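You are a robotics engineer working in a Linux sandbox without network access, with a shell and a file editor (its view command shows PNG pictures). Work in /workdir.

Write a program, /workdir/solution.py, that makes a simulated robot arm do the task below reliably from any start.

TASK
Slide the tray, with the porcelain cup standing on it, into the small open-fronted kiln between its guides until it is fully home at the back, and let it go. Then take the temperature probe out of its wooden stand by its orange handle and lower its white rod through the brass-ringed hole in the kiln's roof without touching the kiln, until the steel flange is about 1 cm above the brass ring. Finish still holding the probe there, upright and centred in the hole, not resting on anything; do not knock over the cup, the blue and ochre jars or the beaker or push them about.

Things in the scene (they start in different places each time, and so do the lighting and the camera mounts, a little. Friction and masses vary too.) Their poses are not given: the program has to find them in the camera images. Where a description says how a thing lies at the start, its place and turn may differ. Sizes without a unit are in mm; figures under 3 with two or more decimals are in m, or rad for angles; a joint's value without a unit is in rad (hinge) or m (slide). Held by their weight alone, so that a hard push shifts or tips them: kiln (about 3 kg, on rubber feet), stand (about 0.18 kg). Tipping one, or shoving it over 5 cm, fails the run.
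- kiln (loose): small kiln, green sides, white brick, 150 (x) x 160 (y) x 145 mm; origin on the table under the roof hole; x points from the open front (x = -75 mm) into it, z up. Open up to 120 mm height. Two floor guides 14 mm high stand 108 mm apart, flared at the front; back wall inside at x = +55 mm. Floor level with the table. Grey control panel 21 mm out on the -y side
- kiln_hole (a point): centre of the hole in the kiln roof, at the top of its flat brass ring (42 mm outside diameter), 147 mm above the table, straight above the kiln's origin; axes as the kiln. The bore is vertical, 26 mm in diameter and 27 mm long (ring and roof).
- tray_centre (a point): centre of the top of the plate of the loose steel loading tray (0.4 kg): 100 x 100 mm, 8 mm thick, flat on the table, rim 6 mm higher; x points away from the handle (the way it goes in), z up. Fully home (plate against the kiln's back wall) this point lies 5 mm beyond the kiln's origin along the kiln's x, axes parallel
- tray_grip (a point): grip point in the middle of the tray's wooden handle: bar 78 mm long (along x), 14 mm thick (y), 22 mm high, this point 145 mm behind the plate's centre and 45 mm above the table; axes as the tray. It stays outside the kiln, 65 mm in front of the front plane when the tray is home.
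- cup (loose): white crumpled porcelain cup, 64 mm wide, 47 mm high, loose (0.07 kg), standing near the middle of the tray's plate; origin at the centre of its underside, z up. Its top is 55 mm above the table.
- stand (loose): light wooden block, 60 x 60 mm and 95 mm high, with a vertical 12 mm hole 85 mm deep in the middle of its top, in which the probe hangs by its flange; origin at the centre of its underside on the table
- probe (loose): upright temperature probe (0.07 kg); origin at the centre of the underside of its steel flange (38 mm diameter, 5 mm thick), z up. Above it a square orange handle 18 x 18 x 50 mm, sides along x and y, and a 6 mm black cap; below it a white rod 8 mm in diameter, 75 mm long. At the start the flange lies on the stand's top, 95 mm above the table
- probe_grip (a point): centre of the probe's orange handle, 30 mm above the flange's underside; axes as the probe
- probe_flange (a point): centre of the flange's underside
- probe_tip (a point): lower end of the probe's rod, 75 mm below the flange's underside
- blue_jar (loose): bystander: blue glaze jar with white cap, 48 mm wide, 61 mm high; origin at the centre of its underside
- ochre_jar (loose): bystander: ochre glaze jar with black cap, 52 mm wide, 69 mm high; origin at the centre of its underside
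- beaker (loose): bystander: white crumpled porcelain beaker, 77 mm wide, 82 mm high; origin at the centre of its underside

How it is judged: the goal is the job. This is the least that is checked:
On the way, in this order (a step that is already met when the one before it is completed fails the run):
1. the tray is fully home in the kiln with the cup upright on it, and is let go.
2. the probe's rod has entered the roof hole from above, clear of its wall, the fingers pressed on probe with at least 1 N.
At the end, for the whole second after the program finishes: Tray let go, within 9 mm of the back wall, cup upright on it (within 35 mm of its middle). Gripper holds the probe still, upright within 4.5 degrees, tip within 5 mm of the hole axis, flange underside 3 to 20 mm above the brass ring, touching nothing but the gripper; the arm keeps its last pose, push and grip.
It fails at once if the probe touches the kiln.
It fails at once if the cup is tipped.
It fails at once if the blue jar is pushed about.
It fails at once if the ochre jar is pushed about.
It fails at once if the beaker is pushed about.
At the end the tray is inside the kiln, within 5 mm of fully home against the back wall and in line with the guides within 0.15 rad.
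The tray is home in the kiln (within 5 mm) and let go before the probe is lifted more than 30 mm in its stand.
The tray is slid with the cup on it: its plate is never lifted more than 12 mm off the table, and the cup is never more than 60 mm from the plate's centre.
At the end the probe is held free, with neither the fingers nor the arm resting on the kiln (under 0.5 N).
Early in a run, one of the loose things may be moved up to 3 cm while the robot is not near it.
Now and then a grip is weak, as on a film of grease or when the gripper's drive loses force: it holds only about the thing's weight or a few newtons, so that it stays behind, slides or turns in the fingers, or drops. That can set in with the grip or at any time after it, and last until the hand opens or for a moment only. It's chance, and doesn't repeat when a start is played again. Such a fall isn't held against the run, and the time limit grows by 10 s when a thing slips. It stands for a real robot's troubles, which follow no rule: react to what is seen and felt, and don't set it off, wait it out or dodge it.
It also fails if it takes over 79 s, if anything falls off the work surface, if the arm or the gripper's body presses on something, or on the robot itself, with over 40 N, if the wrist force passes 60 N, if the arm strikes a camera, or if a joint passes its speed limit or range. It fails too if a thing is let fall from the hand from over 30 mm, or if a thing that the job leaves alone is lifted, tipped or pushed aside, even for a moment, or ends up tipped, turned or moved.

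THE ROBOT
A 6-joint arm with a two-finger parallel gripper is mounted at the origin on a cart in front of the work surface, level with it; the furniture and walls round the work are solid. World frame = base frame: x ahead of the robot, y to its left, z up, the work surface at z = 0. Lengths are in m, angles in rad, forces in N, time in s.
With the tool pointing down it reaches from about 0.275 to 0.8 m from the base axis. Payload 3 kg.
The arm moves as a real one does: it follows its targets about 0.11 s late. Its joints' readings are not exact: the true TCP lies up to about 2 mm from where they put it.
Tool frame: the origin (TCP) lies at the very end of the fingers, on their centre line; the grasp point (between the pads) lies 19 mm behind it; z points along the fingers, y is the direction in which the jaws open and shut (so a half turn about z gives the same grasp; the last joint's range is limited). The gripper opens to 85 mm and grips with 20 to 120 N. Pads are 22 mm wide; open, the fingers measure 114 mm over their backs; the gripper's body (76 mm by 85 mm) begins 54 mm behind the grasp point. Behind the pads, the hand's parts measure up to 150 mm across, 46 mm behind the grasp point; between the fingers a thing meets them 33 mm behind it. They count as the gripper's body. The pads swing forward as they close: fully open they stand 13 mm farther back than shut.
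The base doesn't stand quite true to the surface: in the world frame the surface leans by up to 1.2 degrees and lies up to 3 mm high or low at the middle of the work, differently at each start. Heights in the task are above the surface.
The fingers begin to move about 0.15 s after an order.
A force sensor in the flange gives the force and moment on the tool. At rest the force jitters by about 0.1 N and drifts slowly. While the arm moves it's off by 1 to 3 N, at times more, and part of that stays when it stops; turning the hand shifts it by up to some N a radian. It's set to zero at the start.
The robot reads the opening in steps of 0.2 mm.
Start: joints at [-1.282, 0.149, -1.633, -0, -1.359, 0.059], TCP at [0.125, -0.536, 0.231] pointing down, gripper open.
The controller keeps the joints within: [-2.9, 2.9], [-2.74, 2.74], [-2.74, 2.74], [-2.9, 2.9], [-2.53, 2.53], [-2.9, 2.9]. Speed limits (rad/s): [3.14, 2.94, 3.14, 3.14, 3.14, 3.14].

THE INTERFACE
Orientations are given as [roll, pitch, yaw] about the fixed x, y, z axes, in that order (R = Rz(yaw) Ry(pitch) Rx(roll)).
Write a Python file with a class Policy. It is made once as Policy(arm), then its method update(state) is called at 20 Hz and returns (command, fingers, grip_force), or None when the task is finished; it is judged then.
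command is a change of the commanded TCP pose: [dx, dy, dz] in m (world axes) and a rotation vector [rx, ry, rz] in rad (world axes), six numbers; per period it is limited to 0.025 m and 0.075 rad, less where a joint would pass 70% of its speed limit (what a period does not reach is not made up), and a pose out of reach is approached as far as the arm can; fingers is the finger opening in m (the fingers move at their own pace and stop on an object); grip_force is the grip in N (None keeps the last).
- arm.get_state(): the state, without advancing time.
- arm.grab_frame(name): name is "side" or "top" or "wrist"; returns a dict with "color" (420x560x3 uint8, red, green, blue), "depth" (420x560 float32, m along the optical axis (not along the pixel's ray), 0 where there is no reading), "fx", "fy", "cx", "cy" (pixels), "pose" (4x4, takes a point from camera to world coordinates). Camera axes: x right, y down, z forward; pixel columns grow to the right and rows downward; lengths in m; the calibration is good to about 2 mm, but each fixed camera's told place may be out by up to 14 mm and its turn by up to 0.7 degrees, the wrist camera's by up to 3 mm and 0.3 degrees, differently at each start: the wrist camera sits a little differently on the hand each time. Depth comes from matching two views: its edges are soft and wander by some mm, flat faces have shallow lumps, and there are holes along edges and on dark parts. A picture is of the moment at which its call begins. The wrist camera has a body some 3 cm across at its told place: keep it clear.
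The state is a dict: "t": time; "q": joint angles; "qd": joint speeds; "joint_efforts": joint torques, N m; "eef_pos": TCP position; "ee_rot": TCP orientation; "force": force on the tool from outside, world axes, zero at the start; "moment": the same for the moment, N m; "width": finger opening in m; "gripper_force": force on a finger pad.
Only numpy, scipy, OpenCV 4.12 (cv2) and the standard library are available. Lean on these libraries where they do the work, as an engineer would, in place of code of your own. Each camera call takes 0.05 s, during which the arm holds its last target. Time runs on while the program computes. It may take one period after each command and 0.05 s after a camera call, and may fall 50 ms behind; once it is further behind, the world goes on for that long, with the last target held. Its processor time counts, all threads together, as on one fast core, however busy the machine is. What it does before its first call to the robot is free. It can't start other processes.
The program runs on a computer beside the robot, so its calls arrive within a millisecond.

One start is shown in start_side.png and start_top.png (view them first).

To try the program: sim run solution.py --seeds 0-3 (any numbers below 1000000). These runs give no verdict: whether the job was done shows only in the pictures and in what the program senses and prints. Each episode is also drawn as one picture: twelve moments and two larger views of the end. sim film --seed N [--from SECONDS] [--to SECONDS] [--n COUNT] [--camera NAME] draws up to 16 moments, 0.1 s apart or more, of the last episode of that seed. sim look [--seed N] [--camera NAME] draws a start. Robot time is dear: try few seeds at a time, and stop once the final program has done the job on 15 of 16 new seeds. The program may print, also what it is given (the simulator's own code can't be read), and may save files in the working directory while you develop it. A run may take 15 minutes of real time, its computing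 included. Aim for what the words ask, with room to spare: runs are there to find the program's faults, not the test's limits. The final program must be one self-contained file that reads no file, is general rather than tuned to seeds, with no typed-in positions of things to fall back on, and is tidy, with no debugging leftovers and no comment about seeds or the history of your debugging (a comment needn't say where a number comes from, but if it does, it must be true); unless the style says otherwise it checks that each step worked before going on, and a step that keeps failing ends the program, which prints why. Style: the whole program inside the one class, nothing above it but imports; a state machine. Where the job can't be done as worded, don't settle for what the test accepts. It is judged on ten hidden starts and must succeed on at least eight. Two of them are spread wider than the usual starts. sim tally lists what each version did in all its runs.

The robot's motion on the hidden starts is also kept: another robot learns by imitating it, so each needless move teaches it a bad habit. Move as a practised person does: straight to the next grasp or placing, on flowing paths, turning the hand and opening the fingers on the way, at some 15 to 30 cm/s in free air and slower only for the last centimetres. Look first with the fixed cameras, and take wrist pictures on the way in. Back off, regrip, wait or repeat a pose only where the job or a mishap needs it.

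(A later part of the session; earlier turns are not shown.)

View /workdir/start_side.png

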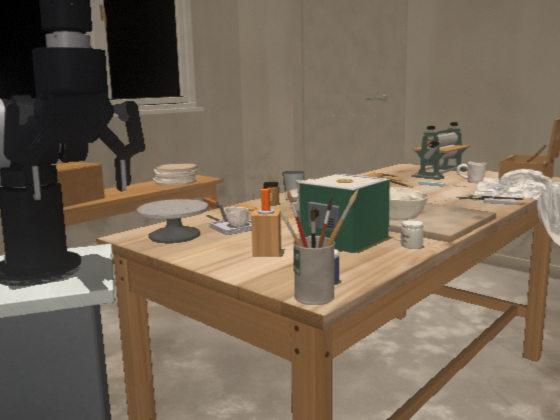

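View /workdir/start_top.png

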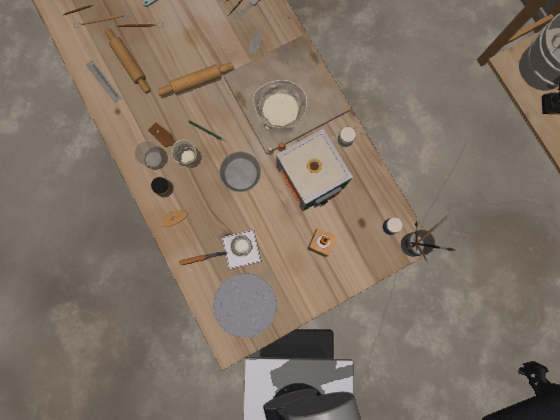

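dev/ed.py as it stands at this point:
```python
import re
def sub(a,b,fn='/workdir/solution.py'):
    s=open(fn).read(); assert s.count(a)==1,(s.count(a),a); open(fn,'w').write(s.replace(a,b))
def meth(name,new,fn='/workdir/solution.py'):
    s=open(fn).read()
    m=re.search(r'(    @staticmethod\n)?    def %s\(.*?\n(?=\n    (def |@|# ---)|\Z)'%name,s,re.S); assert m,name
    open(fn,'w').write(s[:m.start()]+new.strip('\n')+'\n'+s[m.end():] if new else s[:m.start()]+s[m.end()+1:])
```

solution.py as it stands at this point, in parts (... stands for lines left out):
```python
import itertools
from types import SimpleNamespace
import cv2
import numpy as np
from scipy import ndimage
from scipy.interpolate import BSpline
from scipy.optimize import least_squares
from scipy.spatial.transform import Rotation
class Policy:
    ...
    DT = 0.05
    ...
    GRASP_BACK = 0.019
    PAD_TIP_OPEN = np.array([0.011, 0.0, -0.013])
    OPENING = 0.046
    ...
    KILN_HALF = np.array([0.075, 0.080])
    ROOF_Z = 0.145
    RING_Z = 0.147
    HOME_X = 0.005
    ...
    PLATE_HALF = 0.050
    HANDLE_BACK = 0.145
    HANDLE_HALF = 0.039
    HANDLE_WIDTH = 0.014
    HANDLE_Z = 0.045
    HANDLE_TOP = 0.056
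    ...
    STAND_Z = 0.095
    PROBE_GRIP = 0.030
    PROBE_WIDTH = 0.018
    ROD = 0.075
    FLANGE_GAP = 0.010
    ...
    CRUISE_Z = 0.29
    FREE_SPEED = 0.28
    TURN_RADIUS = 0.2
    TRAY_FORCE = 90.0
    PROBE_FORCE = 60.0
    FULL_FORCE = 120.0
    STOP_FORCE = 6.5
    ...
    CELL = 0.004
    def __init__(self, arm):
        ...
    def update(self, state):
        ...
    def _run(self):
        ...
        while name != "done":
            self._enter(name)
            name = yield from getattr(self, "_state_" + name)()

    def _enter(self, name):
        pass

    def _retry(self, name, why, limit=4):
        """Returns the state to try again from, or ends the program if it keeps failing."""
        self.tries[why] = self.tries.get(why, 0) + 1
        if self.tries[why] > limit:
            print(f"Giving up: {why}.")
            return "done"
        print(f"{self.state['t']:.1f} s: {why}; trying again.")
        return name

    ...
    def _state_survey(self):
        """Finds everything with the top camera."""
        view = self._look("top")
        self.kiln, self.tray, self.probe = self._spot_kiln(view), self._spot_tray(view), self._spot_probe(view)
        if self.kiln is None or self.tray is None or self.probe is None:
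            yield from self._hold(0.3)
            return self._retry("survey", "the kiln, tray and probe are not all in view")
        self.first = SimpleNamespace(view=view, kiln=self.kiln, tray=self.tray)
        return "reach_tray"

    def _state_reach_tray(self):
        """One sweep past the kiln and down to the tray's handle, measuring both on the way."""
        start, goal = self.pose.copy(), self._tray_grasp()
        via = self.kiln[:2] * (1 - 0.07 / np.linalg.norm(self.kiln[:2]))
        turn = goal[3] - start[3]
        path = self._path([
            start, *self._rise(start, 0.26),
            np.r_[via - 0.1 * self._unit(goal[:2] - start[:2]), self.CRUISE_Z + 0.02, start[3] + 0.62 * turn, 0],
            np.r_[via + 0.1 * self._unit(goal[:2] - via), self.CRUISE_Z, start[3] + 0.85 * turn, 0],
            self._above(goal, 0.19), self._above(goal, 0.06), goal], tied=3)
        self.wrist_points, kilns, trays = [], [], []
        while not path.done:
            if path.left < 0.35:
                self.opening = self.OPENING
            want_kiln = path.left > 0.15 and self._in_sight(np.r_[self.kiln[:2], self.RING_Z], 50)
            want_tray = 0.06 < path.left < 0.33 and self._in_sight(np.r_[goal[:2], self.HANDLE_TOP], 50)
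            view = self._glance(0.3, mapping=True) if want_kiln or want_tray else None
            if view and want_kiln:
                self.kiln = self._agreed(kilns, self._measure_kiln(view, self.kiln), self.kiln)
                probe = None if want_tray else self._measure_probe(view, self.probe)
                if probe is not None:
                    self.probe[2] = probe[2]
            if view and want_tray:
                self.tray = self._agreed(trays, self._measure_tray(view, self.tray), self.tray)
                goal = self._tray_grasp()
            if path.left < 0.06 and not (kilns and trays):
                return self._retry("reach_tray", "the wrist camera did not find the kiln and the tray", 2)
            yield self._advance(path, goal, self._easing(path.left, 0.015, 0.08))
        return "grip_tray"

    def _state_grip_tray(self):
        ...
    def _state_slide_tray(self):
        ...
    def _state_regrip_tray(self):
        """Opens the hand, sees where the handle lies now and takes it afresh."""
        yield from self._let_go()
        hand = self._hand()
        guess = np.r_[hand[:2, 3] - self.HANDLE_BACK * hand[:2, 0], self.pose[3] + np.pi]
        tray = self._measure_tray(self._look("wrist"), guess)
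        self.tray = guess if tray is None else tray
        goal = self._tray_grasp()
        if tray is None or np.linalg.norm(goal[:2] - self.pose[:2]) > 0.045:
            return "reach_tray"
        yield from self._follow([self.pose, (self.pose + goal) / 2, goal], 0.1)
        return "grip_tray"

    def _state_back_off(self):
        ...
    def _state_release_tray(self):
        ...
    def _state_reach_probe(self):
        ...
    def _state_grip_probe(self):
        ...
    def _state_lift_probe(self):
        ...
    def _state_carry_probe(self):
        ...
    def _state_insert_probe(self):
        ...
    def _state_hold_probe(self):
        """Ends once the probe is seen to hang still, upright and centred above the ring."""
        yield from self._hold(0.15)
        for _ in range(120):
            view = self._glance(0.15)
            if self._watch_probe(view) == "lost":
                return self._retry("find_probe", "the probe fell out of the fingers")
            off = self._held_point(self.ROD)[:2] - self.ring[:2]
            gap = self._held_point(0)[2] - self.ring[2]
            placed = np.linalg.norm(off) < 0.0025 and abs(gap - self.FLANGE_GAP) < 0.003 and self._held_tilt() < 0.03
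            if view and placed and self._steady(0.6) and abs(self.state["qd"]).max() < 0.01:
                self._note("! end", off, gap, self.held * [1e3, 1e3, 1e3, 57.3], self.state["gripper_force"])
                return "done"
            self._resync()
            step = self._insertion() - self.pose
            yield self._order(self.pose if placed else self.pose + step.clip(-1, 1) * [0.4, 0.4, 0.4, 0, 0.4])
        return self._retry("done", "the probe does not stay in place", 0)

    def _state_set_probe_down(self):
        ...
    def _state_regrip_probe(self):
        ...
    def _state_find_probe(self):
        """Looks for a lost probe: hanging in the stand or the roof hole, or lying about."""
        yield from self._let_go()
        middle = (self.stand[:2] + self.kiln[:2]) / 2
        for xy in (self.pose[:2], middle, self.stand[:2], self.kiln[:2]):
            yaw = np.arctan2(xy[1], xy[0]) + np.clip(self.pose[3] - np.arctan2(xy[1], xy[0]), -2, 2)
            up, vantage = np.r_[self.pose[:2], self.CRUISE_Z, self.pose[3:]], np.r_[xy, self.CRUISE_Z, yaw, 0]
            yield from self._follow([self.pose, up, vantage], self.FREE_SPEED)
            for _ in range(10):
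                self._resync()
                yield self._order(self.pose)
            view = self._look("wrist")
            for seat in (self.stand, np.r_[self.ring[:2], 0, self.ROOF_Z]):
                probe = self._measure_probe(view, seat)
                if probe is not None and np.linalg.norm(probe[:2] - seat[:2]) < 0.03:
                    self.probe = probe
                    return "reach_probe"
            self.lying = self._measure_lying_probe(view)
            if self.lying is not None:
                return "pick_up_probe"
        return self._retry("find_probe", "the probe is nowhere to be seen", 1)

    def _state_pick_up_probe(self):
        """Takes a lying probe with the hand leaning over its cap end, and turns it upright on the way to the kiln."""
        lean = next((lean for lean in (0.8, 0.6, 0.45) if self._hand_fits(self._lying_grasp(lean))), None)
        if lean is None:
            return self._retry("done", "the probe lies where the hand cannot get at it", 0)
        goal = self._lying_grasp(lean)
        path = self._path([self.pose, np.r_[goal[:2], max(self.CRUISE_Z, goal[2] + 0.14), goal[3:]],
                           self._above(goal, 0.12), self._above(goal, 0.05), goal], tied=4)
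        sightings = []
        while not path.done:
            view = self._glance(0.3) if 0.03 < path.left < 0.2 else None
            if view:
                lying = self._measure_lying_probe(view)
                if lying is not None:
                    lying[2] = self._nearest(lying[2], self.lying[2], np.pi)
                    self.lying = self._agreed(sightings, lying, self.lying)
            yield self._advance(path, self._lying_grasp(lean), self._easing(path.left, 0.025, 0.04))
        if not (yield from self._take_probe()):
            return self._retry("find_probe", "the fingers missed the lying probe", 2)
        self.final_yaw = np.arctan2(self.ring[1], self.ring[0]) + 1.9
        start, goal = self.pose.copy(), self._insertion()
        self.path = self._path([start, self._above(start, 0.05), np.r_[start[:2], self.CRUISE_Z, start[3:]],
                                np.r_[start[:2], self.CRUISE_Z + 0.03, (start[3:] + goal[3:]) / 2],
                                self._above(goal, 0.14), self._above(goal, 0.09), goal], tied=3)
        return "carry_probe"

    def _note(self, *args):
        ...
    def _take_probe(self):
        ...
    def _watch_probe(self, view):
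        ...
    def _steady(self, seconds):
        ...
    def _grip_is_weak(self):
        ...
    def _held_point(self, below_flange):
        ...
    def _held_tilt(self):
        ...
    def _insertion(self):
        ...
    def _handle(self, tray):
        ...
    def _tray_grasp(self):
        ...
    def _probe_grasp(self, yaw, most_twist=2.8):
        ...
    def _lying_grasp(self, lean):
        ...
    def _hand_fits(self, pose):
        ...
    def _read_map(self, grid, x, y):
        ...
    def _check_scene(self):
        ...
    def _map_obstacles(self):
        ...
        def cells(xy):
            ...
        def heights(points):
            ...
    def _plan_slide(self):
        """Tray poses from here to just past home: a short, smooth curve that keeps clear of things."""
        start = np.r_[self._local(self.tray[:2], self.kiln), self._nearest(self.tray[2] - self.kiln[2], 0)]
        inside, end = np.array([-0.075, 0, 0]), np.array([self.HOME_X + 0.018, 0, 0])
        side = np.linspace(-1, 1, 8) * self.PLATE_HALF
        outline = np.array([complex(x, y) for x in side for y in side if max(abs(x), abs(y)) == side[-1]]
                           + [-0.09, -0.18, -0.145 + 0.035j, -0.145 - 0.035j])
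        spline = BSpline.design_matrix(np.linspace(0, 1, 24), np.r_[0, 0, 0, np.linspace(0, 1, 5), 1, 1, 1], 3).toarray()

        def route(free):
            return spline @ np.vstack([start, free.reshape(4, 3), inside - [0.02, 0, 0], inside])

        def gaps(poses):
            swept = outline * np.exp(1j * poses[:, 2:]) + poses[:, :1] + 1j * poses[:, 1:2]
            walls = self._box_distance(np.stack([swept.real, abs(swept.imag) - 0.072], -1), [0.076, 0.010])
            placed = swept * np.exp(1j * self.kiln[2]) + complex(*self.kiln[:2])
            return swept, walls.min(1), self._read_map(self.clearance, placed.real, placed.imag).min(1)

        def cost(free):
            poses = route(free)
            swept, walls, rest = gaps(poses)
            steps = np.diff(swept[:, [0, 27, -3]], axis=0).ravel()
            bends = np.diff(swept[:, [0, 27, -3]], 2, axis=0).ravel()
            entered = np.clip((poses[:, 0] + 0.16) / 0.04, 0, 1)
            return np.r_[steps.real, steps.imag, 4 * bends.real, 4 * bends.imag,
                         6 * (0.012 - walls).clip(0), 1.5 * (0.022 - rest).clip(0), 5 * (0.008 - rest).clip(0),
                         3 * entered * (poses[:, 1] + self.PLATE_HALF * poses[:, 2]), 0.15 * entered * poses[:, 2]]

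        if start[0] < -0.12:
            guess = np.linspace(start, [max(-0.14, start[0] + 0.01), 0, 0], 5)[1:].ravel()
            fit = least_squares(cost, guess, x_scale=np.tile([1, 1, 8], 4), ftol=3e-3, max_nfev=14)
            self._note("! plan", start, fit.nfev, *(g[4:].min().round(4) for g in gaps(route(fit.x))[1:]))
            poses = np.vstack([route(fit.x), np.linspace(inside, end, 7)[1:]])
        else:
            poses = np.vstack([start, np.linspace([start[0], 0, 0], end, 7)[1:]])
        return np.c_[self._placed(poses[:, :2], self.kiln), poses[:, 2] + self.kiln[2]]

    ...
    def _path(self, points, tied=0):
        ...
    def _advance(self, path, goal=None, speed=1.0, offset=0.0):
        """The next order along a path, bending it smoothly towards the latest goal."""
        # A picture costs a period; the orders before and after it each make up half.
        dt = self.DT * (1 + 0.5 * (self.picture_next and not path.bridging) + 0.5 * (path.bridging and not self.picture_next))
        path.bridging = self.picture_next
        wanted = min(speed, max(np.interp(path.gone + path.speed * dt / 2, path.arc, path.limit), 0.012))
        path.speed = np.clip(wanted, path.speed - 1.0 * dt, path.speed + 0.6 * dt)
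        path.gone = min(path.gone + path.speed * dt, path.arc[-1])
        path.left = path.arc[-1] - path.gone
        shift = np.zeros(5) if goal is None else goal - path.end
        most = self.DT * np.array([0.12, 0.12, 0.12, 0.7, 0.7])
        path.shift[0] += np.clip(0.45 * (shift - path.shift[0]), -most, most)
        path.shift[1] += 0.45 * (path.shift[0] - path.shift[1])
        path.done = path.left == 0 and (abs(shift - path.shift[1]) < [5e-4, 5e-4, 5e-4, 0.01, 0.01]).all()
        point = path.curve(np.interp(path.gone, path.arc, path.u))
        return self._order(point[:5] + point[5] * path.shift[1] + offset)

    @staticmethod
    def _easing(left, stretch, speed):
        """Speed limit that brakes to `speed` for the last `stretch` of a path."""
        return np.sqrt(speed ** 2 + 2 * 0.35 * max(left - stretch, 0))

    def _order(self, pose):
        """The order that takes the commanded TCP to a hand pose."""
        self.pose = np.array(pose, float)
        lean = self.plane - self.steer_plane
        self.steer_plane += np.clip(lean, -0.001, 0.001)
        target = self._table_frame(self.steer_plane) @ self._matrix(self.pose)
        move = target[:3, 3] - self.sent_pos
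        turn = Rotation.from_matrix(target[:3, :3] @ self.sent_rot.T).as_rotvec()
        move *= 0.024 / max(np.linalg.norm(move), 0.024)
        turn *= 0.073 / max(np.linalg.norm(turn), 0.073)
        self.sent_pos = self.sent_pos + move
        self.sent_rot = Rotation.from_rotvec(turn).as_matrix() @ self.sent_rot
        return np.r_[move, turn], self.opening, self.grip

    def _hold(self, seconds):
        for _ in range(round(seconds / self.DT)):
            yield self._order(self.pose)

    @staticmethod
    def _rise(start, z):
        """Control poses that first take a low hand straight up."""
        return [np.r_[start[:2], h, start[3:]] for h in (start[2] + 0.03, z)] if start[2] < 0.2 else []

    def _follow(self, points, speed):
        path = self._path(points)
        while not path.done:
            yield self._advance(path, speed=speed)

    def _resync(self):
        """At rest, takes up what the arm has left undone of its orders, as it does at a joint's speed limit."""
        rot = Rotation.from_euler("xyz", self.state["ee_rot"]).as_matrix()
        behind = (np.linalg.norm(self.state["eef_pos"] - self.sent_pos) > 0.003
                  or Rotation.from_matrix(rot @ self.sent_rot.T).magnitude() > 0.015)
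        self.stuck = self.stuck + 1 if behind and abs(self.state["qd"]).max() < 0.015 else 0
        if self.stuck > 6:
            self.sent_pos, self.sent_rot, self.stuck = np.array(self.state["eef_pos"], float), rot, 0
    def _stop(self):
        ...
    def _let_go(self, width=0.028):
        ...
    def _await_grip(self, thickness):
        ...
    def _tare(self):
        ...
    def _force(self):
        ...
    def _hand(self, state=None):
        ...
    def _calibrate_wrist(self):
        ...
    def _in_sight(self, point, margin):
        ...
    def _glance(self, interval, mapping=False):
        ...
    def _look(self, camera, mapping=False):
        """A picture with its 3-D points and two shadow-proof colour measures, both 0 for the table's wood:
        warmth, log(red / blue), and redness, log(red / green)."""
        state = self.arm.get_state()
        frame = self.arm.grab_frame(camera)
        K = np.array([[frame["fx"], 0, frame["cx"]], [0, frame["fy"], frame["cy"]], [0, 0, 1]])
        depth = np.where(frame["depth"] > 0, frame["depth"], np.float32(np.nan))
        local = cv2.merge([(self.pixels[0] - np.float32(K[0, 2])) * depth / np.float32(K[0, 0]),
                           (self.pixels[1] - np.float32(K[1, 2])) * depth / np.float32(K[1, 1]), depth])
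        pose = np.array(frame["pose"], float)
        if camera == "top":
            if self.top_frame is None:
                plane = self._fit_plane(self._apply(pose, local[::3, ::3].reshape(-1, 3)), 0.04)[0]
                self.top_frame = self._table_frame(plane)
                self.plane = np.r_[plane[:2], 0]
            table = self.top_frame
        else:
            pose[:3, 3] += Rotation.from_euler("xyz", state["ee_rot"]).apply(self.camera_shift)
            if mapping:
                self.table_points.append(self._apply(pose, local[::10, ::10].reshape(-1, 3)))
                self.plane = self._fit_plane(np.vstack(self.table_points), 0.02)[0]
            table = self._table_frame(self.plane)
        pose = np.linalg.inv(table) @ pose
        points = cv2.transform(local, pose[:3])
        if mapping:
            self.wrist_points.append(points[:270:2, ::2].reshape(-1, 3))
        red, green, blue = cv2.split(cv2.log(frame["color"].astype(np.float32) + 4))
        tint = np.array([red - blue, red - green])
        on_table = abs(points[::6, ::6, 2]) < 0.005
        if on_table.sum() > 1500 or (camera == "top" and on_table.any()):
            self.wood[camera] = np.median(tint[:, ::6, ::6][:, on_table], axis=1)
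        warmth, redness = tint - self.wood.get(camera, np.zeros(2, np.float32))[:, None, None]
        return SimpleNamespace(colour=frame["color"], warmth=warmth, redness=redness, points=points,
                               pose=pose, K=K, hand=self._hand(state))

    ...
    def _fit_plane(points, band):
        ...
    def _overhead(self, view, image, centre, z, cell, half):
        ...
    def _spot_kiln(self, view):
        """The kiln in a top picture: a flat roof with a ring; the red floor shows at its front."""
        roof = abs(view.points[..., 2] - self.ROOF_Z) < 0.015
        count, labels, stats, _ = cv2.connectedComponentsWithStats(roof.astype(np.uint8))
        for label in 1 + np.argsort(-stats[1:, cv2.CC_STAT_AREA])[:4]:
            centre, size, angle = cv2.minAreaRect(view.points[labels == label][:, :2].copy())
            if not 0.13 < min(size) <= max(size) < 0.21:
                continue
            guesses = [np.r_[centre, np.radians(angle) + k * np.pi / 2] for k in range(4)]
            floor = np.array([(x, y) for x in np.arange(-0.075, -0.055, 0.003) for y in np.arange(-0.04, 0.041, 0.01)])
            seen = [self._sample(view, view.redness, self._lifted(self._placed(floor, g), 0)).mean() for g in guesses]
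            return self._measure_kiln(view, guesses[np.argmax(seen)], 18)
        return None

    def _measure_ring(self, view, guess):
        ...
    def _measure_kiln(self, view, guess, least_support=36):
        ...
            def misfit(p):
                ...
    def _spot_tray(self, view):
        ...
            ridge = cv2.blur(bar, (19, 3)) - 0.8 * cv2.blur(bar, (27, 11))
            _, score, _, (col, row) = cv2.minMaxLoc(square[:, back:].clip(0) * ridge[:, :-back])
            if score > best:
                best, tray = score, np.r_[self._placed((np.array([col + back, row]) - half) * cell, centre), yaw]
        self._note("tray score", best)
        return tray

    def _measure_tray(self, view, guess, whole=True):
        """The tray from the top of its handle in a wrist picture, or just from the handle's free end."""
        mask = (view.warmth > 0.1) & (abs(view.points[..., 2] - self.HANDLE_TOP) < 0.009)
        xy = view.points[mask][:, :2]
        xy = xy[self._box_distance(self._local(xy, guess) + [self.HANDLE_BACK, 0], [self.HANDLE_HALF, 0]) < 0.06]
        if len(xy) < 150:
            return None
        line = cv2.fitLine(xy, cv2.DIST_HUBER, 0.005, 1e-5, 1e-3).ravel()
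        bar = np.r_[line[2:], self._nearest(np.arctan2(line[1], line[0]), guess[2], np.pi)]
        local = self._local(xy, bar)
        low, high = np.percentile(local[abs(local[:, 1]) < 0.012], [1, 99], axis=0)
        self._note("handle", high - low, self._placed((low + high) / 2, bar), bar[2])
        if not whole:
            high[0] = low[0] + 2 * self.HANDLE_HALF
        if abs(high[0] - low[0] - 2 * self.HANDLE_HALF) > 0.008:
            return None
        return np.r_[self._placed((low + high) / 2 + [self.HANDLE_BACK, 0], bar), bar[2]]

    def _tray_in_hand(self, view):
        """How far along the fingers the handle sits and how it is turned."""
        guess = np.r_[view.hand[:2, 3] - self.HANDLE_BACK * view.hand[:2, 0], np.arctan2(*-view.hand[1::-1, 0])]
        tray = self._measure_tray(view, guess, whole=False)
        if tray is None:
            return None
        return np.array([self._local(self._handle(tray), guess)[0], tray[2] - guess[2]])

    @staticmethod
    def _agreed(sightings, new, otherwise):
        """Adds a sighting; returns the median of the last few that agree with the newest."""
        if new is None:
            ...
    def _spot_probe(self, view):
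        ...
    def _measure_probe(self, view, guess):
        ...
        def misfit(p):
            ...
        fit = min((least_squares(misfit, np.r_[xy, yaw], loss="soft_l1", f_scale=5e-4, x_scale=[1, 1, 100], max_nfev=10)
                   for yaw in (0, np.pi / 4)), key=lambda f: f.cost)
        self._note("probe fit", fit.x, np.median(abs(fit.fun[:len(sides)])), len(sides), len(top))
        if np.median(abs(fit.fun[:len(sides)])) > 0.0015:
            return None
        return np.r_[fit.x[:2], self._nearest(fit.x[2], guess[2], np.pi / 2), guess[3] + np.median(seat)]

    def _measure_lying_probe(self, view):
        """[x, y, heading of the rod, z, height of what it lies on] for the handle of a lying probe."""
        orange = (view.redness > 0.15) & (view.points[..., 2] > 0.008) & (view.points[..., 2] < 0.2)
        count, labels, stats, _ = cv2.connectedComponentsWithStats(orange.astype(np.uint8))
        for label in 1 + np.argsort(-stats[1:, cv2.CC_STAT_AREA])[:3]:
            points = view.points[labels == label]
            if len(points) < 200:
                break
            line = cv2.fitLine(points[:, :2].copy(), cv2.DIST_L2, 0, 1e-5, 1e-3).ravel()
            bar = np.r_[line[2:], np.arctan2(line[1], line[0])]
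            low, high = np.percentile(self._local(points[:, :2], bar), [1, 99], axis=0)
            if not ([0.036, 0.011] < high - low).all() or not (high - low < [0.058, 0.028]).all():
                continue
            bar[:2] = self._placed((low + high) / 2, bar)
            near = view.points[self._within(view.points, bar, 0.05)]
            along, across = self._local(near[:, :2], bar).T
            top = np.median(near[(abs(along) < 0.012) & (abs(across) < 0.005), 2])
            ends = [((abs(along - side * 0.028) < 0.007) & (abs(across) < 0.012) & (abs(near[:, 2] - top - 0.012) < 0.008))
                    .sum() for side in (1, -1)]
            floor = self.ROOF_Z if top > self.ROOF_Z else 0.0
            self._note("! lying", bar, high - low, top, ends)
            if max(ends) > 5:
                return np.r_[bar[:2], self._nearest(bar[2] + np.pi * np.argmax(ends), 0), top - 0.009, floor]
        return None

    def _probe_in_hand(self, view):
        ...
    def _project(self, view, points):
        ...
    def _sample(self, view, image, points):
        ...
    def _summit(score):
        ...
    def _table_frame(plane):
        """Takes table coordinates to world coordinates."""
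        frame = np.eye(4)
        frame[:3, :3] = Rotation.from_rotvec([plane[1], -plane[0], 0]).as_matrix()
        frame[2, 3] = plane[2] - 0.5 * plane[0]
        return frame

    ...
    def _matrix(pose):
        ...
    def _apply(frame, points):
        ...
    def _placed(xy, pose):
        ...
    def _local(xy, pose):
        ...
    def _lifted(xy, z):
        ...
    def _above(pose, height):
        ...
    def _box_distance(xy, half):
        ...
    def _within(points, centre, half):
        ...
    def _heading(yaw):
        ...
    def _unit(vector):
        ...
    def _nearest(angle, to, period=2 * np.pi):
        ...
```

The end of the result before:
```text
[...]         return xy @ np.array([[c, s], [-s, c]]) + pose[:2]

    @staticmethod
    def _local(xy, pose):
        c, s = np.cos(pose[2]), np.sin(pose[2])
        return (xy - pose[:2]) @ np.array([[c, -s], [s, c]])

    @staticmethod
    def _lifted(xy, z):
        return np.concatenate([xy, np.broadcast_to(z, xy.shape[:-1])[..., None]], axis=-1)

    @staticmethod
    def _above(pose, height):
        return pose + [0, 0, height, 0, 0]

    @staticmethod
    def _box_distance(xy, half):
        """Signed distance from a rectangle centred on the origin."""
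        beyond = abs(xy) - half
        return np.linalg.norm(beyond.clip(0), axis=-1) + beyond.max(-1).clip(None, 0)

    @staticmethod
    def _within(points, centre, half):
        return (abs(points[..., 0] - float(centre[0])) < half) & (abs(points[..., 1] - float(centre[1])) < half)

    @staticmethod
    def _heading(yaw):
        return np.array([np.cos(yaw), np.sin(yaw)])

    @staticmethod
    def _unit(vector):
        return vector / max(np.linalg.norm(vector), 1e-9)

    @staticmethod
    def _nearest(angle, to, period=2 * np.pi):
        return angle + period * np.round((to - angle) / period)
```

```bash
cd /workdir/dev; cp ../solution.py sol_hooks.py; cat > e1.py <<'E'
from ed import *
import re
meth('_enter','');meth('_note','')
s=open('/workdir/solution.py').read()
s=re.sub(r'^ *self\._(note|enter)\(.*\n','',s,flags=re.M)
open('/workdir/solution.py','w').write(s)
sub('''        self.kiln, self.tray, self.probe = self._spot_kiln(view), self._spot_tray(view), self._spot_probe(view)
''','''        self.tray, self.probe = self._spot_tray(view), self._spot_probe(view)
        self.kiln = None if self.tray is None else self._spot_kiln(view)
''')
sub("if self.kiln is None or self.tray is None or self.probe is None:","if self.kiln is None or self.probe is None:")
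sub('''"""The kiln in a top picture: a flat roof with a ring; the red floor shows at its front."""''','''"""The kiln in a top picture: a flat roof with a ring. Its front shows the red floor and faces the tray."""''')
sub('''            return self._measure_kiln(view, guesses[np.argmax(seen)], 18)
''','''            facing = [-self._unit(self._local(self.tray[:2], g))[0] for g in guesses]
            return self._measure_kiln(view, guesses[np.argmax(seen + 0.08 * np.array(facing))], 18)
''')
meth('_measure_tray','''
    def _measure_tray(self, view, guess, whole=True):
        """The tray from the top of its handle in a wrist picture, or just from the handle's free end."""
        wood = (view.warmth > 0.1) & (abs(view.points[..., 2] - self.HANDLE_TOP) < 0.009)
        for points in self._blobs(view, wood & self._within(view.points, self._handle(guess), 0.11), 150):
            bar, size = self._fit_bar(points, guess[2])
            missing = 2 * self.HANDLE_HALF - size[0]
            if size[1] < 0.02 and -0.008 < missing < (0.008 if whole else 0.05):
                return np.r_[self._placed(np.array([self.HANDLE_BACK + (0 if whole else missing / 2), 0]), bar), bar[2]]
        return None

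    @staticmethod
    def _blobs(view, mask, least):
        """The 3-D points of a mask's largest connected parts."""
        _, labels, stats, _ = cv2.connectedComponentsWithStats(mask.astype(np.uint8))
        areas = stats[1:, cv2.CC_STAT_AREA]
        return [view.points[labels == i + 1] for i in np.argsort(-areas)[:4] if areas[i] >= least]

    def _fit_bar(self, points, yaw):
        """Pose, length and width of an oblong patch of points, heading roughly along a yaw."""
        line = cv2.fitLine(points[:, :2].copy(), cv2.DIST_HUBER, 0.005, 1e-5, 1e-3).ravel()
        bar = np.r_[line[2:], self._nearest(np.arctan2(line[1], line[0]), yaw, np.pi)]
        low, high = np.percentile(self._local(points[:, :2], bar), [1, 99], axis=0)
        return np.r_[self._placed((low + high) / 2, bar), bar[2]], high - low
''')
meth('_measure_lying_probe','''
    def _measure_lying_probe(self, view):
        """[x, y, heading of the rod, z, height of what it lies on] for the handle of a lying probe."""
        orange = (view.redness > 0.15) & (view.points[..., 2] > 0.008) & (view.points[..., 2] < 0.2)
        for points in self._blobs(view, orange, 200):
            bar, size = self._fit_bar(points, 0.0)
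            if not (0.036 < size[0] < 0.058 and 0.011 < size[1] < 0.028):
                continue
            near = view.points[self._within(view.points, bar, 0.05)]
            along, across = self._local(near[:, :2], bar).T
            top = np.median(near[(abs(along) < 0.012) & (abs(across) < 0.005), 2])
            flange = (abs(abs(along) - 0.028) < 0.007) & (abs(across) < 0.012) & (abs(near[:, 2] - top - 0.012) < 0.008)
            if flange.sum() > 5:
                heading = bar[2] + np.pi * (np.median(along[flange]) < 0)
                return np.r_[bar[:2], heading, top - self.PROBE_WIDTH / 2, self.ROOF_Z if top > self.ROOF_Z else 0]
        return None
''')
sub('''        count, labels, stats, _ = cv2.connectedComponentsWithStats(roof.astype(np.uint8))
        for label in 1 + np.argsort(-stats[1:, cv2.CC_STAT_AREA])[:4]:
            centre, size, angle = cv2.minAreaRect(view.points[labels == label][:, :2].copy())
''','''        for points in self._blobs(view, roof, 500):
            centre, size, angle = cv2.minAreaRect(points[:, :2].copy())
''')
meth('_fit_plane','''
    @staticmethod
    def _fit_plane(points, band):
        """The table within the arm's reach as z = a x + b y + c, and the middle of its points."""
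        reach = np.hypot(points[:, 0], points[:, 1])
        points = points[(abs(points[:, 2]) < band) & (reach > 0.28) & (reach < 0.95)]
        basis = np.c_[points[:, :2], np.ones(len(points))]
        plane = np.array([0, 0, np.median(points[:, 2])])
        for share in (0.4, 0.25, 0.15, 0.12):
            near = abs(basis @ plane - points[:, 2]) < share * band
            plane = np.linalg.lstsq(basis[near], points[near, 2], rcond=None)[0]
        return plane, points[near].mean(0)
''')
sub("plane = self._fit_plane(self._apply(pose, local[::3, ::3].reshape(-1, 3)), 0.04)[0]","plane, middle = self._fit_plane(self._apply(pose, local[::3, ::3].reshape(-1, 3)), 0.04)")
sub("self.plane = np.r_[plane[:2], 0]","self.plane = plane - [0, 0, middle[2]]")
sub("frame[2, 3] = plane[2] - 0.5 * plane[0]","frame[2, 3] = plane[2]")
sub("self.steer_plane += np.clip(lean, -0.001, 0.001)","self.steer_plane += lean * 0.001 / max(abs(lean).max(), 0.001)")
sub("        if start[0] < -0.12:\n            guess = np.linspace(start, [max(-0.14, start[0] + 0.01), 0, 0], 5)[1:].ravel()\n            fit = least_squares(cost, guess,",
"""        if start[0] < -0.125 or abs(start[1]) > 0.03:
            guess = np.linspace(start, [-0.135, 0, 0], 5)[1:]
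            guess[:, 0] = np.minimum(guess[:, 0], -0.125 - 0.3 * abs(guess[:, 1]).clip(0, 0.1))
            fit = least_squares(cost, guess.ravel(),""")
sub('''            if view and placed and self._steady(0.6) and abs(self.state["qd"]).max() < 0.01:
''','''            if view and placed and self._steady(0.6) and abs(self.state["qd"]).max() < 0.01:
                print(f"Done at {self.state['t']:.1f} s: flange {gap * 1e3:.1f} mm above the ring, tip "
                      f"{np.linalg.norm(off) * 1e3:.1f} mm off the axis, tilt {np.degrees(self._held_tilt()):.1f} deg.")
''')
sub("self.pose + step.clip(-1, 1) * [0.4, 0.4, 0.4, 0, 0.4]","self.pose + 0.3 * step")
sub('''        dt = self.DT * (1 + 0.5 * (self.picture_next and not path.bridging) + 0.5 * (path.bridging and not self.picture_next))
''','''        dt = self.DT * (1.5 if self.picture_next != path.bridging else 1)
''')
sub('''    def _retry(self''','''    def _give_up(self, why):
        print(f"Giving up: {why}.")
        return "done"

    def _retry(self''')
sub('''            print(f"Giving up: {why}.")
            return "done"
        print(f"{self''','''            return self._give_up(why)
        print(f"{self''')
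s=open('/workdir/solution.py').read()
s=re.sub(r'self\._retry\("done", (".*"), 0\)',r'self._give_up(\1)',s)
open('/workdir/solution.py','w').write(s)
E
python3 e1.py; sed -n '/def _state_set_probe_down/,/def _overhead/p' ../solution.py
```

```text
    def _state_set_probe_down(self):
        """Lowers a slipping probe back on to its stand."""
        yield from self._hold(0.15)
        if self._watch_probe(self._look("wrist")) != "lost":
            low = self._above(self.pose, self._hand()[2, 3] - self.pose[2] + self.probe[3] - self._held_point(0)[2])
            path = self._path([self.pose, (self.pose + low) / 2, low])
            while not path.done and self._force()[2] < 10:
                yield self._advance(path, speed=self._easing(path.left, 0.01, 0.04))
            if not path.done:
                self._stop()
        return "regrip_probe"

    def _state_regrip_probe(self):
        """Opens the hand and takes the standing probe afresh."""
        yield from self._let_go(0.04)
        probe = self._measure_probe(self._look("wrist"), self.probe)
        if probe is None or np.linalg.norm(probe[:2] - self.pose[:2]) > 0.012:
            return "reach_probe"
        self.probe = probe
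        goal = self._probe_grasp(self.pose[3])
        yield from self._follow([self.pose, (self.pose + goal) / 2, goal], 0.1)
        return "grip_probe"

    def _state_find_probe(self):
        """Looks for a lost probe: hanging in the stand or the roof hole, or lying about."""
        yield from self._let_go()
        middle = (self.stand[:2] + self.kiln[:2]) / 2
        for xy in (self.pose[:2], middle, self.stand[:2], self.kiln[:2]):
            yaw = np.arctan2(xy[1], xy[0]) + np.clip(self.pose[3] - np.arctan2(xy[1], xy[0]), -2, 2)
            up, vantage = np.r_[self.pose[:2], self.CRUISE_Z, self.pose[3:]], np.r_[xy, self.CRUISE_Z, yaw, 0]
            yield from self._follow([self.pose, up, vantage], self.FREE_SPEED)
            for _ in range(10):
                self._resync()
                yield self._order(self.pose)
            view = self._look("wrist")
            for seat in (self.stand, np.r_[self.ring[:2], 0, self.ROOF_Z]):
                probe = self._measure_probe(view, seat)
                if probe is not None and np.linalg.norm(probe[:2] - seat[:2]) < 0.03:
                    self.probe = probe
                    return "reach_probe"
            self.lying = self._measure_lying_probe(view)
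            if self.lying is not None:
                return "pick_up_probe"
        return self._retry("find_probe", "the probe is nowhere to be seen", 1)

    def _state_pick_up_probe(self):
        """Takes a lying probe with the hand leaning over its cap end, and turns it upright on the way to the kiln."""
        lean = next((lean for lean in (0.8, 0.6, 0.45) if self._hand_fits(self._lying_grasp(lean))), None)
        if lean is None:
            return self._give_up("the probe lies where the hand cannot get at it")
        goal = self._lying_grasp(lean)
        path = self._path([self.pose, np.r_[goal[:2], max(self.CRUISE_Z, goal[2] + 0.14), goal[3:]],
                           self._above(goal, 0.12), self._above(goal, 0.05), goal], tied=4)
        sightings = []
        while not path.done:
            view = self._glance(0.3) if 0.03 < path.left < 0.2 else None
            if view:
                lying = self._measure_lying_probe(view)
                if lying is not None:
                    lying[2] = self._nearest(lying[2], self.lying[2], np.pi)
                    self.lying = self._agreed(sightings, lying, self.lying)
            yield self._advance(path, self._lying_grasp(lean), self._easing(path.left, 0.025, 0.04))
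        if not (yield from self._take_probe()):
            return self._retry("find_probe", "the fingers missed the lying probe", 2)
        self.final_yaw = np.arctan2(self.ring[1], self.ring[0]) + 1.9
        start, goal = self.pose.copy(), self._insertion()
        self.path = self._path([start, self._above(start, 0.05), np.r_[start[:2], self.CRUISE_Z, start[3:]],
                                np.r_[start[:2], self.CRUISE_Z + 0.03, (start[3:] + goal[3:]) / 2],
                                self._above(goal, 0.14), self._above(goal, 0.09), goal], tied=3)
        return "carry_probe"

    # ------------------------------------------------------------------ the held probe

    def _take_probe(self):
        """Closes the fingers; tells whether the probe is felt and seen between them."""
        self.opening, self.grip = 0.0, self.PROBE_FORCE
        gripped = yield from self._await_grip(self.PROBE_WIDTH)
        self.held = self._probe_in_hand(self._look("wrist")) if gripped else None
        self.sightings, self.steady_since = [self.held], self.state["t"]
        self.next_picture = self.state["t"] + 0.2
        return self.held is not None

    def _watch_probe(self, view):
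        """Follows the probe in the fingers and the ring below. Returns 'lost', 'slipped' or None."""
        if self.state["width"] < self.PROBE_WIDTH - 0.005:
            return "lost"
        if self._grip_is_weak():
            self.grip = self.FULL_FORCE
        if view is None:
            return None
        if abs(self.pose[4]) < 0.3 and self._in_sight(self.ring, 40) and self._held_point(0)[2] > self.RING_Z + 0.045:
            self.ring = self._agreed(self.rings, self._measure_ring(view, self.ring[:2]), self.ring)
        held = self._probe_in_hand(view)
        if held is None:
            self.steady_since = self.state["t"]
            return "slipped"
        slipped = (abs(held - self.held) > [0.0025, 0.0025, 0.0015, 0.035]).any()
        if slipped:
            self.sightings, self.steady_since, self.grip = [], self.state["t"], self.FULL_FORCE
        self.sightings = self.sightings[-7:] + [held]
        self.held = np.mean(self.sightings, axis=0)
        return "slipped" if slipped else None

    def _steady(self, seconds):
        return self.state["t"] - self.steady_since > seconds

    def _grip_is_weak(self):
        return self.state["gripper_force"] < 0.3 * self.grip

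    def _held_point(self, below_flange):
        """Where a point on the held probe's axis is now."""
        tilt = self.held[3]
        return self._apply(self._hand(), self.held[:3] + below_flange * np.array([np.sin(tilt), 0, np.cos(tilt)]))

    def _held_tilt(self):
        return np.linalg.norm((self._held_point(1.0) - self._held_point(0))[:2])

    def _insertion(self):
        """The hand pose that has the held probe upright in the hole."""
        pose = np.r_[0, 0, 0, self.final_yaw, self.held[3]]
        pose[:3] = self.ring + [0, 0, self.FLANGE_GAP] - self._matrix(pose)[:3, :3] @ self.held[:3]
        return pose

    # ------------------------------------------------------------------ grasps and plans

    def _handle(self, tray):
        return tray[:2] - self.HANDLE_BACK * self._heading(tray[2])

    def _tray_grasp(self):
        """The wrist camera goes on the side away from the kiln."""
        xy = self._handle(self.tray)
        yaw = self._nearest(self.tray[2] + np.pi, np.arctan2(xy[1], xy[0]))
        return np.r_[xy, self.HANDLE_Z - self.GRASP_BACK + 0.004, yaw, 0]

    def _probe_grasp(self, yaw, most_twist=2.8):
        """Square to the handle and nearest to a yaw, as far as the last joint's range allows."""
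        azimuth = min(np.arctan2(self.probe[1], self.probe[0]), np.arctan2(self.kiln[1], self.kiln[0]))
        yaw = self._nearest(self.probe[2], yaw, np.pi / 2)
        if yaw > azimuth + most_twist:
            yaw -= np.pi / 2
        return np.r_[self.probe[:2], self.probe[3] + self.PROBE_GRIP - self.GRASP_BACK, yaw, 0]

    def _lying_grasp(self, lean):
        """As deep round the lying handle as the fingertips can go without touching what it lies on."""
        x, y, heading, z, floor = self.lying
        azimuth = np.arctan2(y, x)
        pose = np.r_[x, y, z, azimuth + np.clip(self._nearest(heading - azimuth, 0), -2.65, 2.65), -lean]
        depth = min((z - floor - 0.003 - 0.011 * np.sin(lean)) / np.cos(lean), 0.012)
        pose[:3] += depth * self._matrix(pose)[:3, 2]
        return pose

    def _hand_fits(self, pose):
        """Whether the hand and its camera are above everything that stands on the table."""
        fingers = itertools.product((-0.011, 0.011), (-0.035, 0.035), (-0.005, -0.03))
        body = itertools.product((-0.038, 0, 0.038), (-0.06, -0.02, 0.02, 0.06), np.arange(-0.07, -0.3, -0.03))
        points = self._apply(self._matrix(pose), np.array([*fingers, *body, self.mount[:3, 3] + [0.02, 0, 0]]))
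        clutter = cv2.dilate(self.heights, np.ones((7, 7), np.uint8))
        in_kiln = self._local(points[:, :2], self.kiln)
        tops = np.max([self.ROOF_Z * (self._box_distance(in_kiln + [0, 0.01], self.KILN_HALF + [0, 0.01]) < 0.005),
                       self.HANDLE_TOP * (self._box_distance(in_kiln + [0.13, 0], [0.055, 0.007]) < 0.02),
                       self.STAND_Z * (np.linalg.norm(points[:, :2] - self.stand[:2], axis=1) < 0.045),
                       self._read_map(clutter, points[:, 0], points[:, 1])], axis=0)
        return (points[:, 2] > tops).all()

    def _read_map(self, grid, x, y):
        return ndimage.map_coordinates(grid, (np.array([x, y]) + 1) / self.CELL, order=1, mode="nearest")

    def _check_scene(self):
        """A second top picture: follows a kiln or stand that was moved, then maps the table."""
        view, first = self._look("top"), self.first
        kiln, probe = self._spot_kiln(view), self._spot_probe(view)
        if first.kiln is not None:
            if kiln is not None and np.linalg.norm(kiln[:2] - first.kiln[:2]) > 0.004:
                # The wrist camera saw it before or after the move; the tray's sightings tell which.
                moved = np.r_[kiln[:2] - first.kiln[:2], self._nearest(kiln[2] - first.kiln[2], 0)]
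                expected = kiln[:2] + self._handle(self.tray) - self._handle(first.tray)
                self.kiln = min((self.kiln, self.kiln + moved), key=lambda k: np.linalg.norm(k[:2] - expected))
            self.top_shift = self.kiln[:2] - (first.kiln if kiln is None else kiln)[:2]
            first.own = first.kiln + np.r_[self.top_shift, 0], first.tray + np.r_[self.top_shift, 0]
            self.probe[:2] += self.top_shift
        if probe is not None:
            self.probe[:2] = probe[:2] + self.top_shift
        self._map_obstacles()

    def _map_obstacles(self):
        """Heights of, and signed distance from, what stands on the table, bar the kiln and the tray.

        Wrist pictures count wherever they show the table; the top camera fills in the rest.
        """
        size = round(2 / self.CELL)

        def cells(xy):
            return tuple(np.round((xy + 1) / self.CELL).astype(int).clip(0, size - 1).T)

        def heights(points):
            points = points[(points[:, 2] > 0.011) & (points[:, 2] < 0.25)]
            for kiln, tray in ((self.kiln, self.tray), self.first.own):
                in_kiln, in_tray = self._local(points[:, :2], kiln), self._local(points[:, :2], tray)
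                points = points[(self._box_distance(in_kiln, self.KILN_HALF) > 0.03)
                                & (self._box_distance(in_tray, self.PLATE_HALF) > 0.012)
                                & (self._box_distance(in_tray + [0.115, 0], [0.07, 0.007]) > 0.018)]
            grid = np.zeros((size, size), np.float32)
            np.maximum.at(grid, cells(points[:, :2]), points[:, 2].astype(np.float32))
            return grid

        view, wrist = self.first.view, np.vstack(self.wrist_points)
        top = heights(view.points[(view.points[..., 2] > 0.016) | (view.warmth < -0.12)] + np.r_[self.top_shift, 0])
        top[cells(wrist[abs(wrist[:, 2]) < 0.011, :2])] = 0
        self.heights = np.maximum(top, heights(wrist))
        blocked = cv2.morphologyEx((self.heights > 0).astype(np.uint8), cv2.MORPH_CLOSE, np.ones((3, 3), np.uint8))
        cv2.drawContours(blocked, cv2.findContours(blocked, cv2.RETR_EXTERNAL, cv2.CHAIN_APPROX_NONE)[0], -1, 1, -1)
        blocked = cv2.morphologyEx(blocked, cv2.MORPH_OPEN, np.ones((3, 3), np.uint8))
        cv2.circle(blocked, np.array(cells(self.probe[1::-1])), round(0.036 / self.CELL), 1, -1)
        outside, inside = (cv2.distanceTransform(g, cv2.DIST_L2, 5) for g in (1 - blocked, blocked))
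        self.clearance = cv2.GaussianBlur(outside - inside, (0, 0), 1) * self.CELL

    def _plan_slide(self):
        """Tray poses from here to just past home: a short, smooth curve that keeps clear of things."""
        start = np.r_[self._local(self.tray[:2], self.kiln), self._nearest(self.tray[2] - self.kiln[2], 0)]
        inside, end = np.array([-0.075, 0, 0]), np.array([self.HOME_X + 0.018, 0, 0])
        side = np.linspace(-1, 1, 8) * self.PLATE_HALF
        outline = np.array([complex(x, y) for x in side for y in side if max(abs(x), abs(y)) == side[-1]]
                           + [-0.09, -0.18, -0.145 + 0.035j, -0.145 - 0.035j])
        spline = BSpline.design_matrix(np.linspace(0, 1, 24), np.r_[0, 0, 0, np.linspace(0, 1, 5), 1, 1, 1], 3).toarray()

        def route(free):
            return spline @ np.vstack([start, free.reshape(4, 3), inside - [0.02, 0, 0], inside])

        def gaps(poses):
            swept = outline * np.exp(1j * poses[:, 2:]) + poses[:, :1] + 1j * poses[:, 1:2]
            walls = self._box_distance(np.stack([swept.real, abs(swept.imag) - 0.072], -1), [0.076, 0.010])
            placed = swept * np.exp(1j * self.kiln[2]) + complex(*self.kiln[:2])
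            return swept, walls.min(1), self._read_map(self.clearance, placed.real, placed.imag).min(1)

        def cost(free):
            poses = route(free)
            swept, walls, rest = gaps(poses)
            steps = np.diff(swept[:, [0, 27, -3]], axis=0).ravel()
            bends = np.diff(swept[:, [0, 27, -3]], 2, axis=0).ravel()
            entered = np.clip((poses[:, 0] + 0.16) / 0.04, 0, 1)
            return np.r_[steps.real, steps.imag, 4 * bends.real, 4 * bends.imag,
                         6 * (0.012 - walls).clip(0), 1.5 * (0.022 - rest).clip(0), 5 * (0.008 - rest).clip(0),
                         3 * entered * (poses[:, 1] + self.PLATE_HALF * poses[:, 2]), 0.15 * entered * poses[:, 2]]

        if start[0] < -0.125 or abs(start[1]) > 0.03:
            guess = np.linspace(start, [-0.135, 0, 0], 5)[1:]
            guess[:, 0] = np.minimum(guess[:, 0], -0.125 - 0.3 * abs(guess[:, 1]).clip(0, 0.1))
            fit = least_squares(cost, guess.ravel(), x_scale=np.tile([1, 1, 8], 4), ftol=3e-3, max_nfev=14)
            poses = np.vstack([route(fit.x), np.linspace(inside, end, 7)[1:]])
        else:
            poses = np.vstack([start, np.linspace([start[0], 0, 0], end, 7)[1:]])
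        return np.c_[self._placed(poses[:, :2], self.kiln), poses[:, 2] + self.kiln[2]]

    # ------------------------------------------------------------------ motion

    def _path(self, points, tied=0):
        """A smooth path shaped by control poses; the last `tied` of them follow the goal."""
        points = np.array(points, float)
        n = len(points)
        knots = np.r_[0, 0, np.linspace(0, 1, n - 1), 1, 1]
        curve = BSpline(knots, np.c_[points, np.arange(n) >= n - tied], 2)
        u = np.linspace(0, 1, 400)
        steps = np.diff(curve(u)[:, :5], axis=0) * [1, 1, 1, self.TURN_RADIUS, self.TURN_RADIUS]
        lengths = np.maximum(np.hypot(np.linalg.norm(steps[:, :3], axis=1),
                                      0.7 * np.linalg.norm(steps[:, 3:], axis=1)),
                             np.linalg.norm(steps[:, 3:], axis=1) * 1.1) + 1e-9
        arc = np.r_[0, np.cumsum(lengths)]
        bend = np.linalg.norm(np.gradient(steps[:, :3] / lengths[:, None], axis=0), axis=1) / lengths
        limit = np.r_[np.clip(np.sqrt(1.0 / (bend + 1e-6)), 0.04, self.FREE_SPEED), 0]
        limit = np.sqrt(np.minimum.accumulate((limit ** 2 + 2 * 0.5 * arc)[::-1])[::-1] - 2 * 0.5 * arc + 1e-9)
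        return SimpleNamespace(curve=curve, u=u, arc=arc, limit=limit, end=points[-1], gone=0.0, left=arc[-1],
                               speed=0.0, shift=np.zeros((2, 5)), bridging=False, done=False)

    def _advance(self, path, goal=None, speed=1.0, offset=0.0):
        """The next order along a path, bending it smoothly towards the latest goal."""
        # A picture costs a period; the orders before and after it each make up half.
        dt = self.DT * (1.5 if self.picture_next != path.bridging else 1)
        path.bridging = self.picture_next
        wanted = min(speed, max(np.interp(path.gone + path.speed * dt / 2, path.arc, path.limit), 0.012))
        path.speed = np.clip(wanted, path.speed - 1.0 * dt, path.speed + 0.6 * dt)
        path.gone = min(path.gone + path.speed * dt, path.arc[-1])
        path.left = path.arc[-1] - path.gone
        shift = np.zeros(5) if goal is None else goal - path.end
        most = self.DT * np.array([0.12, 0.12, 0.12, 0.7, 0.7])
        path.shift[0] += np.clip(0.45 * (shift - path.shift[0]), -most, most)
        path.shift[1] += 0.45 * (path.shift[0] - path.shift[1])
        path.done = path.left == 0 and (abs(shift - path.shift[1]) < [5e-4, 5e-4, 5e-4, 0.01, 0.01]).all()
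        point = path.curve(np.interp(path.gone, path.arc, path.u))
        return self._order(point[:5] + point[5] * path.shift[1] + offset)

    @staticmethod
    def _easing(left, stretch, speed):
        """Speed limit that brakes to `speed` for the last `stretch` of a path."""
        return np.sqrt(speed ** 2 + 2 * 0.35 * max(left - stretch, 0))

    def _order(self, pose):
        """The order that takes the commanded TCP to a hand pose."""
        self.pose = np.array(pose, float)
        lean = self.plane - self.steer_plane
        self.steer_plane += lean * 0.001 / max(abs(lean).max(), 0.001)
        target = self._table_frame(self.steer_plane) @ self._matrix(self.pose)
        move = target[:3, 3] - self.sent_pos
        turn = Rotation.from_matrix(target[:3, :3] @ self.sent_rot.T).as_rotvec()
        move *= 0.024 / max(np.linalg.norm(move), 0.024)
        turn *= 0.073 / max(np.linalg.norm(turn), 0.073)
        self.sent_pos = self.sent_pos + move
        self.sent_rot = Rotation.from_rotvec(turn).as_matrix() @ self.sent_rot
        return np.r_[move, turn], self.opening, self.grip

    def _hold(self, seconds):
        for _ in range(round(seconds / self.DT)):
            yield self._order(self.pose)

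    @staticmethod
    def _rise(start, z):
        """Control poses that first take a low hand straight up."""
        return [np.r_[start[:2], h, start[3:]] for h in (start[2] + 0.03, z)] if start[2] < 0.2 else []

    def _follow(self, points, speed):
        path = self._path(points)
        while not path.done:
            yield self._advance(path, speed=speed)

    def _resync(self):
        """At rest, takes up what the arm has left undone of its orders, as it does at a joint's speed limit."""
        rot = Rotation.from_euler("xyz", self.state["ee_rot"]).as_matrix()
        behind = (np.linalg.norm(self.state["eef_pos"] - self.sent_pos) > 0.003
                  or Rotation.from_matrix(rot @ self.sent_rot.T).magnitude() > 0.015)
        self.stuck = self.stuck + 1 if behind and abs(self.state["qd"]).max() < 0.015 else 0
        if self.stuck > 6:
            self.sent_pos, self.sent_rot, self.stuck = np.array(self.state["eef_pos"], float), rot, 0

    def _stop(self):
        """Takes the target back to where the hand is, which ends any push."""
        self.pose[:3] = self._hand()[:3, 3]

    def _let_go(self, width=0.028):
        self.opening = self.OPENING
        for _ in range(15):
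            yield self._order(self.pose)
            if self.state["width"] > width:
                return

    def _await_grip(self, thickness):
        """Waits for the closing fingers to stop; tells whether they hold something this thick."""
        for _ in range(20):
            before = self.state["width"]
            yield self._order(self.pose)
            if self.state["width"] < thickness + 0.004 and before - self.state["width"] < 5e-4:
                break
        return abs(self.state["width"] - thickness) < 0.004

    def _tare(self):
        """Splits the idle reading into a part that turns with the hand and a vertical part."""
        x, y, z = self.state["force"]
        self.force_zero = complex(x, y) / (np.exp(1j * self.pose[3]) - np.exp(1j * self.start_yaw)), z

    def _force(self):
        x, y, z = self.state["force"]
        level = complex(x, y) - self.force_zero[0] * (np.exp(1j * self.state["ee_rot"][2]) - np.exp(1j * self.start_yaw))
        return np.array([level.real, level.imag, z - self.force_zero[1]])

    def _hand(self, state=None):
        """Measured tool frame."""
        state = state or self.state
        world = np.eye(4)
        world[:3, :3], world[:3, 3] = Rotation.from_euler("xyz", state["ee_rot"]).as_matrix(), state["eef_pos"]
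        return np.linalg.inv(self._table_frame(self.plane)) @ world

    # ------------------------------------------------------------------ pictures

    def _calibrate_wrist(self):
        """Corrects the wrist camera's told place from where it sees the open pads' inner corners."""
        view = self._look("wrist")
        grey = np.log(view.colour.mean(2, dtype=np.float32) + 10)
        width = self.state["width"]
        told = np.array([self._apply(view.hand, self.PAD_TIP_OPEN + [0, s * width / 2, 0]) for s in (-1, 1)])
        corners = self._project(view, told)
        down, inwards = np.mgrid[-3:17, -12:7]
        pad = np.clip(down + 0.5, 0, 1) * np.clip(0.5 + 0.12 * down - inwards, 0, 1)
        template = np.where((abs(down) <= 2) & (inwards < 0) | (abs(0.12 * down - inwards) <= 3), 0.5 - pad, 0)
        template[template > 0] /= template[template > 0].sum()
        template[template < 0] /= -template[template < 0].sum()
        rays = []
        for (u, v), inward in zip(np.round(corners).astype(int), np.sign(corners[::-1, 0] - corners[:, 0])):
            patch = grey[np.ix_(v + np.arange(-17, 31), u + int(inward) * np.arange(-26, 21))]
            col, row = self._summit(cv2.matchTemplate(patch, template.astype(np.float32), cv2.TM_CCORR)) - 14
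            rays.append(np.linalg.solve(view.K, [u + inward * col, v + row, 1]))
        seen = np.array(rays) * width / np.linalg.norm(rays[0] - rays[1])
        shift = view.hand[:3, :3].T @ (told.mean(0) - self._apply(view.pose, seen.mean(0)))
        if abs(shift).max() < 0.006:
            self.camera_shift += shift
        self.mount = np.linalg.inv(view.hand) @ view.pose
        self.wrist_K = view.K

    def _in_sight(self, point, margin):
        """Whether the wrist camera has a point in view, clear of the fingers."""
        view = SimpleNamespace(pose=self._hand() @ self.mount, K=self.wrist_K)
        u, v = self._project(view, point)
        return margin < u < 560 - margin and margin < v < 330 - margin

    def _glance(self, interval, mapping=False):
        """A wrist picture, if one is due. It is announced a period ahead, so that the motion can bridge it."""
        if self.picture_next:
            self.picture_next = False
            return self._look("wrist", mapping)
        if self.state["t"] >= self.next_picture:
            self.picture_next, self.next_picture = True, self.state["t"] + interval - 0.01
        return None

    def _look(self, camera, mapping=False):
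        """A picture with its 3-D points and two shadow-proof colour measures, both 0 for the table's wood:
        warmth, log(red / blue), and redness, log(red / green)."""
        state = self.arm.get_state()
        frame = self.arm.grab_frame(camera)
        K = np.array([[frame["fx"], 0, frame["cx"]], [0, frame["fy"], frame["cy"]], [0, 0, 1]])
        depth = np.where(frame["depth"] > 0, frame["depth"], np.float32(np.nan))
        local = cv2.merge([(self.pixels[0] - np.float32(K[0, 2])) * depth / np.float32(K[0, 0]),
                           (self.pixels[1] - np.float32(K[1, 2])) * depth / np.float32(K[1, 1]), depth])
        pose = np.array(frame["pose"], float)
        if camera == "top":
            if self.top_frame is None:
                plane, middle = self._fit_plane(self._apply(pose, local[::3, ::3].reshape(-1, 3)), 0.04)
                self.top_frame = self._table_frame(plane)
                self.plane = plane - [0, 0, middle[2]]
            table = self.top_frame
        else:
            pose[:3, 3] += Rotation.from_euler("xyz", state["ee_rot"]).apply(self.camera_shift)
            if mapping:
                self.table_points.append(self._apply(pose, local[::10, ::10].reshape(-1, 3)))
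                self.plane = self._fit_plane(np.vstack(self.table_points), 0.02)[0]
            table = self._table_frame(self.plane)
        pose = np.linalg.inv(table) @ pose
        points = cv2.transform(local, pose[:3])
        if mapping:
            self.wrist_points.append(points[:270:2, ::2].reshape(-1, 3))
        red, green, blue = cv2.split(cv2.log(frame["color"].astype(np.float32) + 4))
        tint = np.array([red - blue, red - green])
        on_table = abs(points[::6, ::6, 2]) < 0.005
        if on_table.sum() > 1500 or (camera == "top" and on_table.any()):
            self.wood[camera] = np.median(tint[:, ::6, ::6][:, on_table], axis=1)
        warmth, redness = tint - self.wood.get(camera, np.zeros(2, np.float32))[:, None, None]
        return SimpleNamespace(colour=frame["color"], warmth=warmth, redness=redness, points=points,
                               pose=pose, K=K, hand=self._hand(state))

    @staticmethod
    def _fit_plane(points, band):
        """The table within the arm's reach as z = a x + b y + c, and the middle of its points."""
        reach = np.hypot(points[:, 0], points[:, 1])
        points = points[(abs(points[:, 2]) < band) & (reach > 0.28) & (reach < 0.95)]
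        basis = np.c_[points[:, :2], np.ones(len(points))]
        plane = np.array([0, 0, np.median(points[:, 2])])
        for share in (0.4, 0.25, 0.15, 0.12):
            near = abs(basis @ plane - points[:, 2]) < share * band
            plane = np.linalg.lstsq(basis[near], points[near, 2], rcond=None)[0]
        return plane, points[near].mean(0)

    def _overhead(self, view, image, centre, z, cell, half):
```

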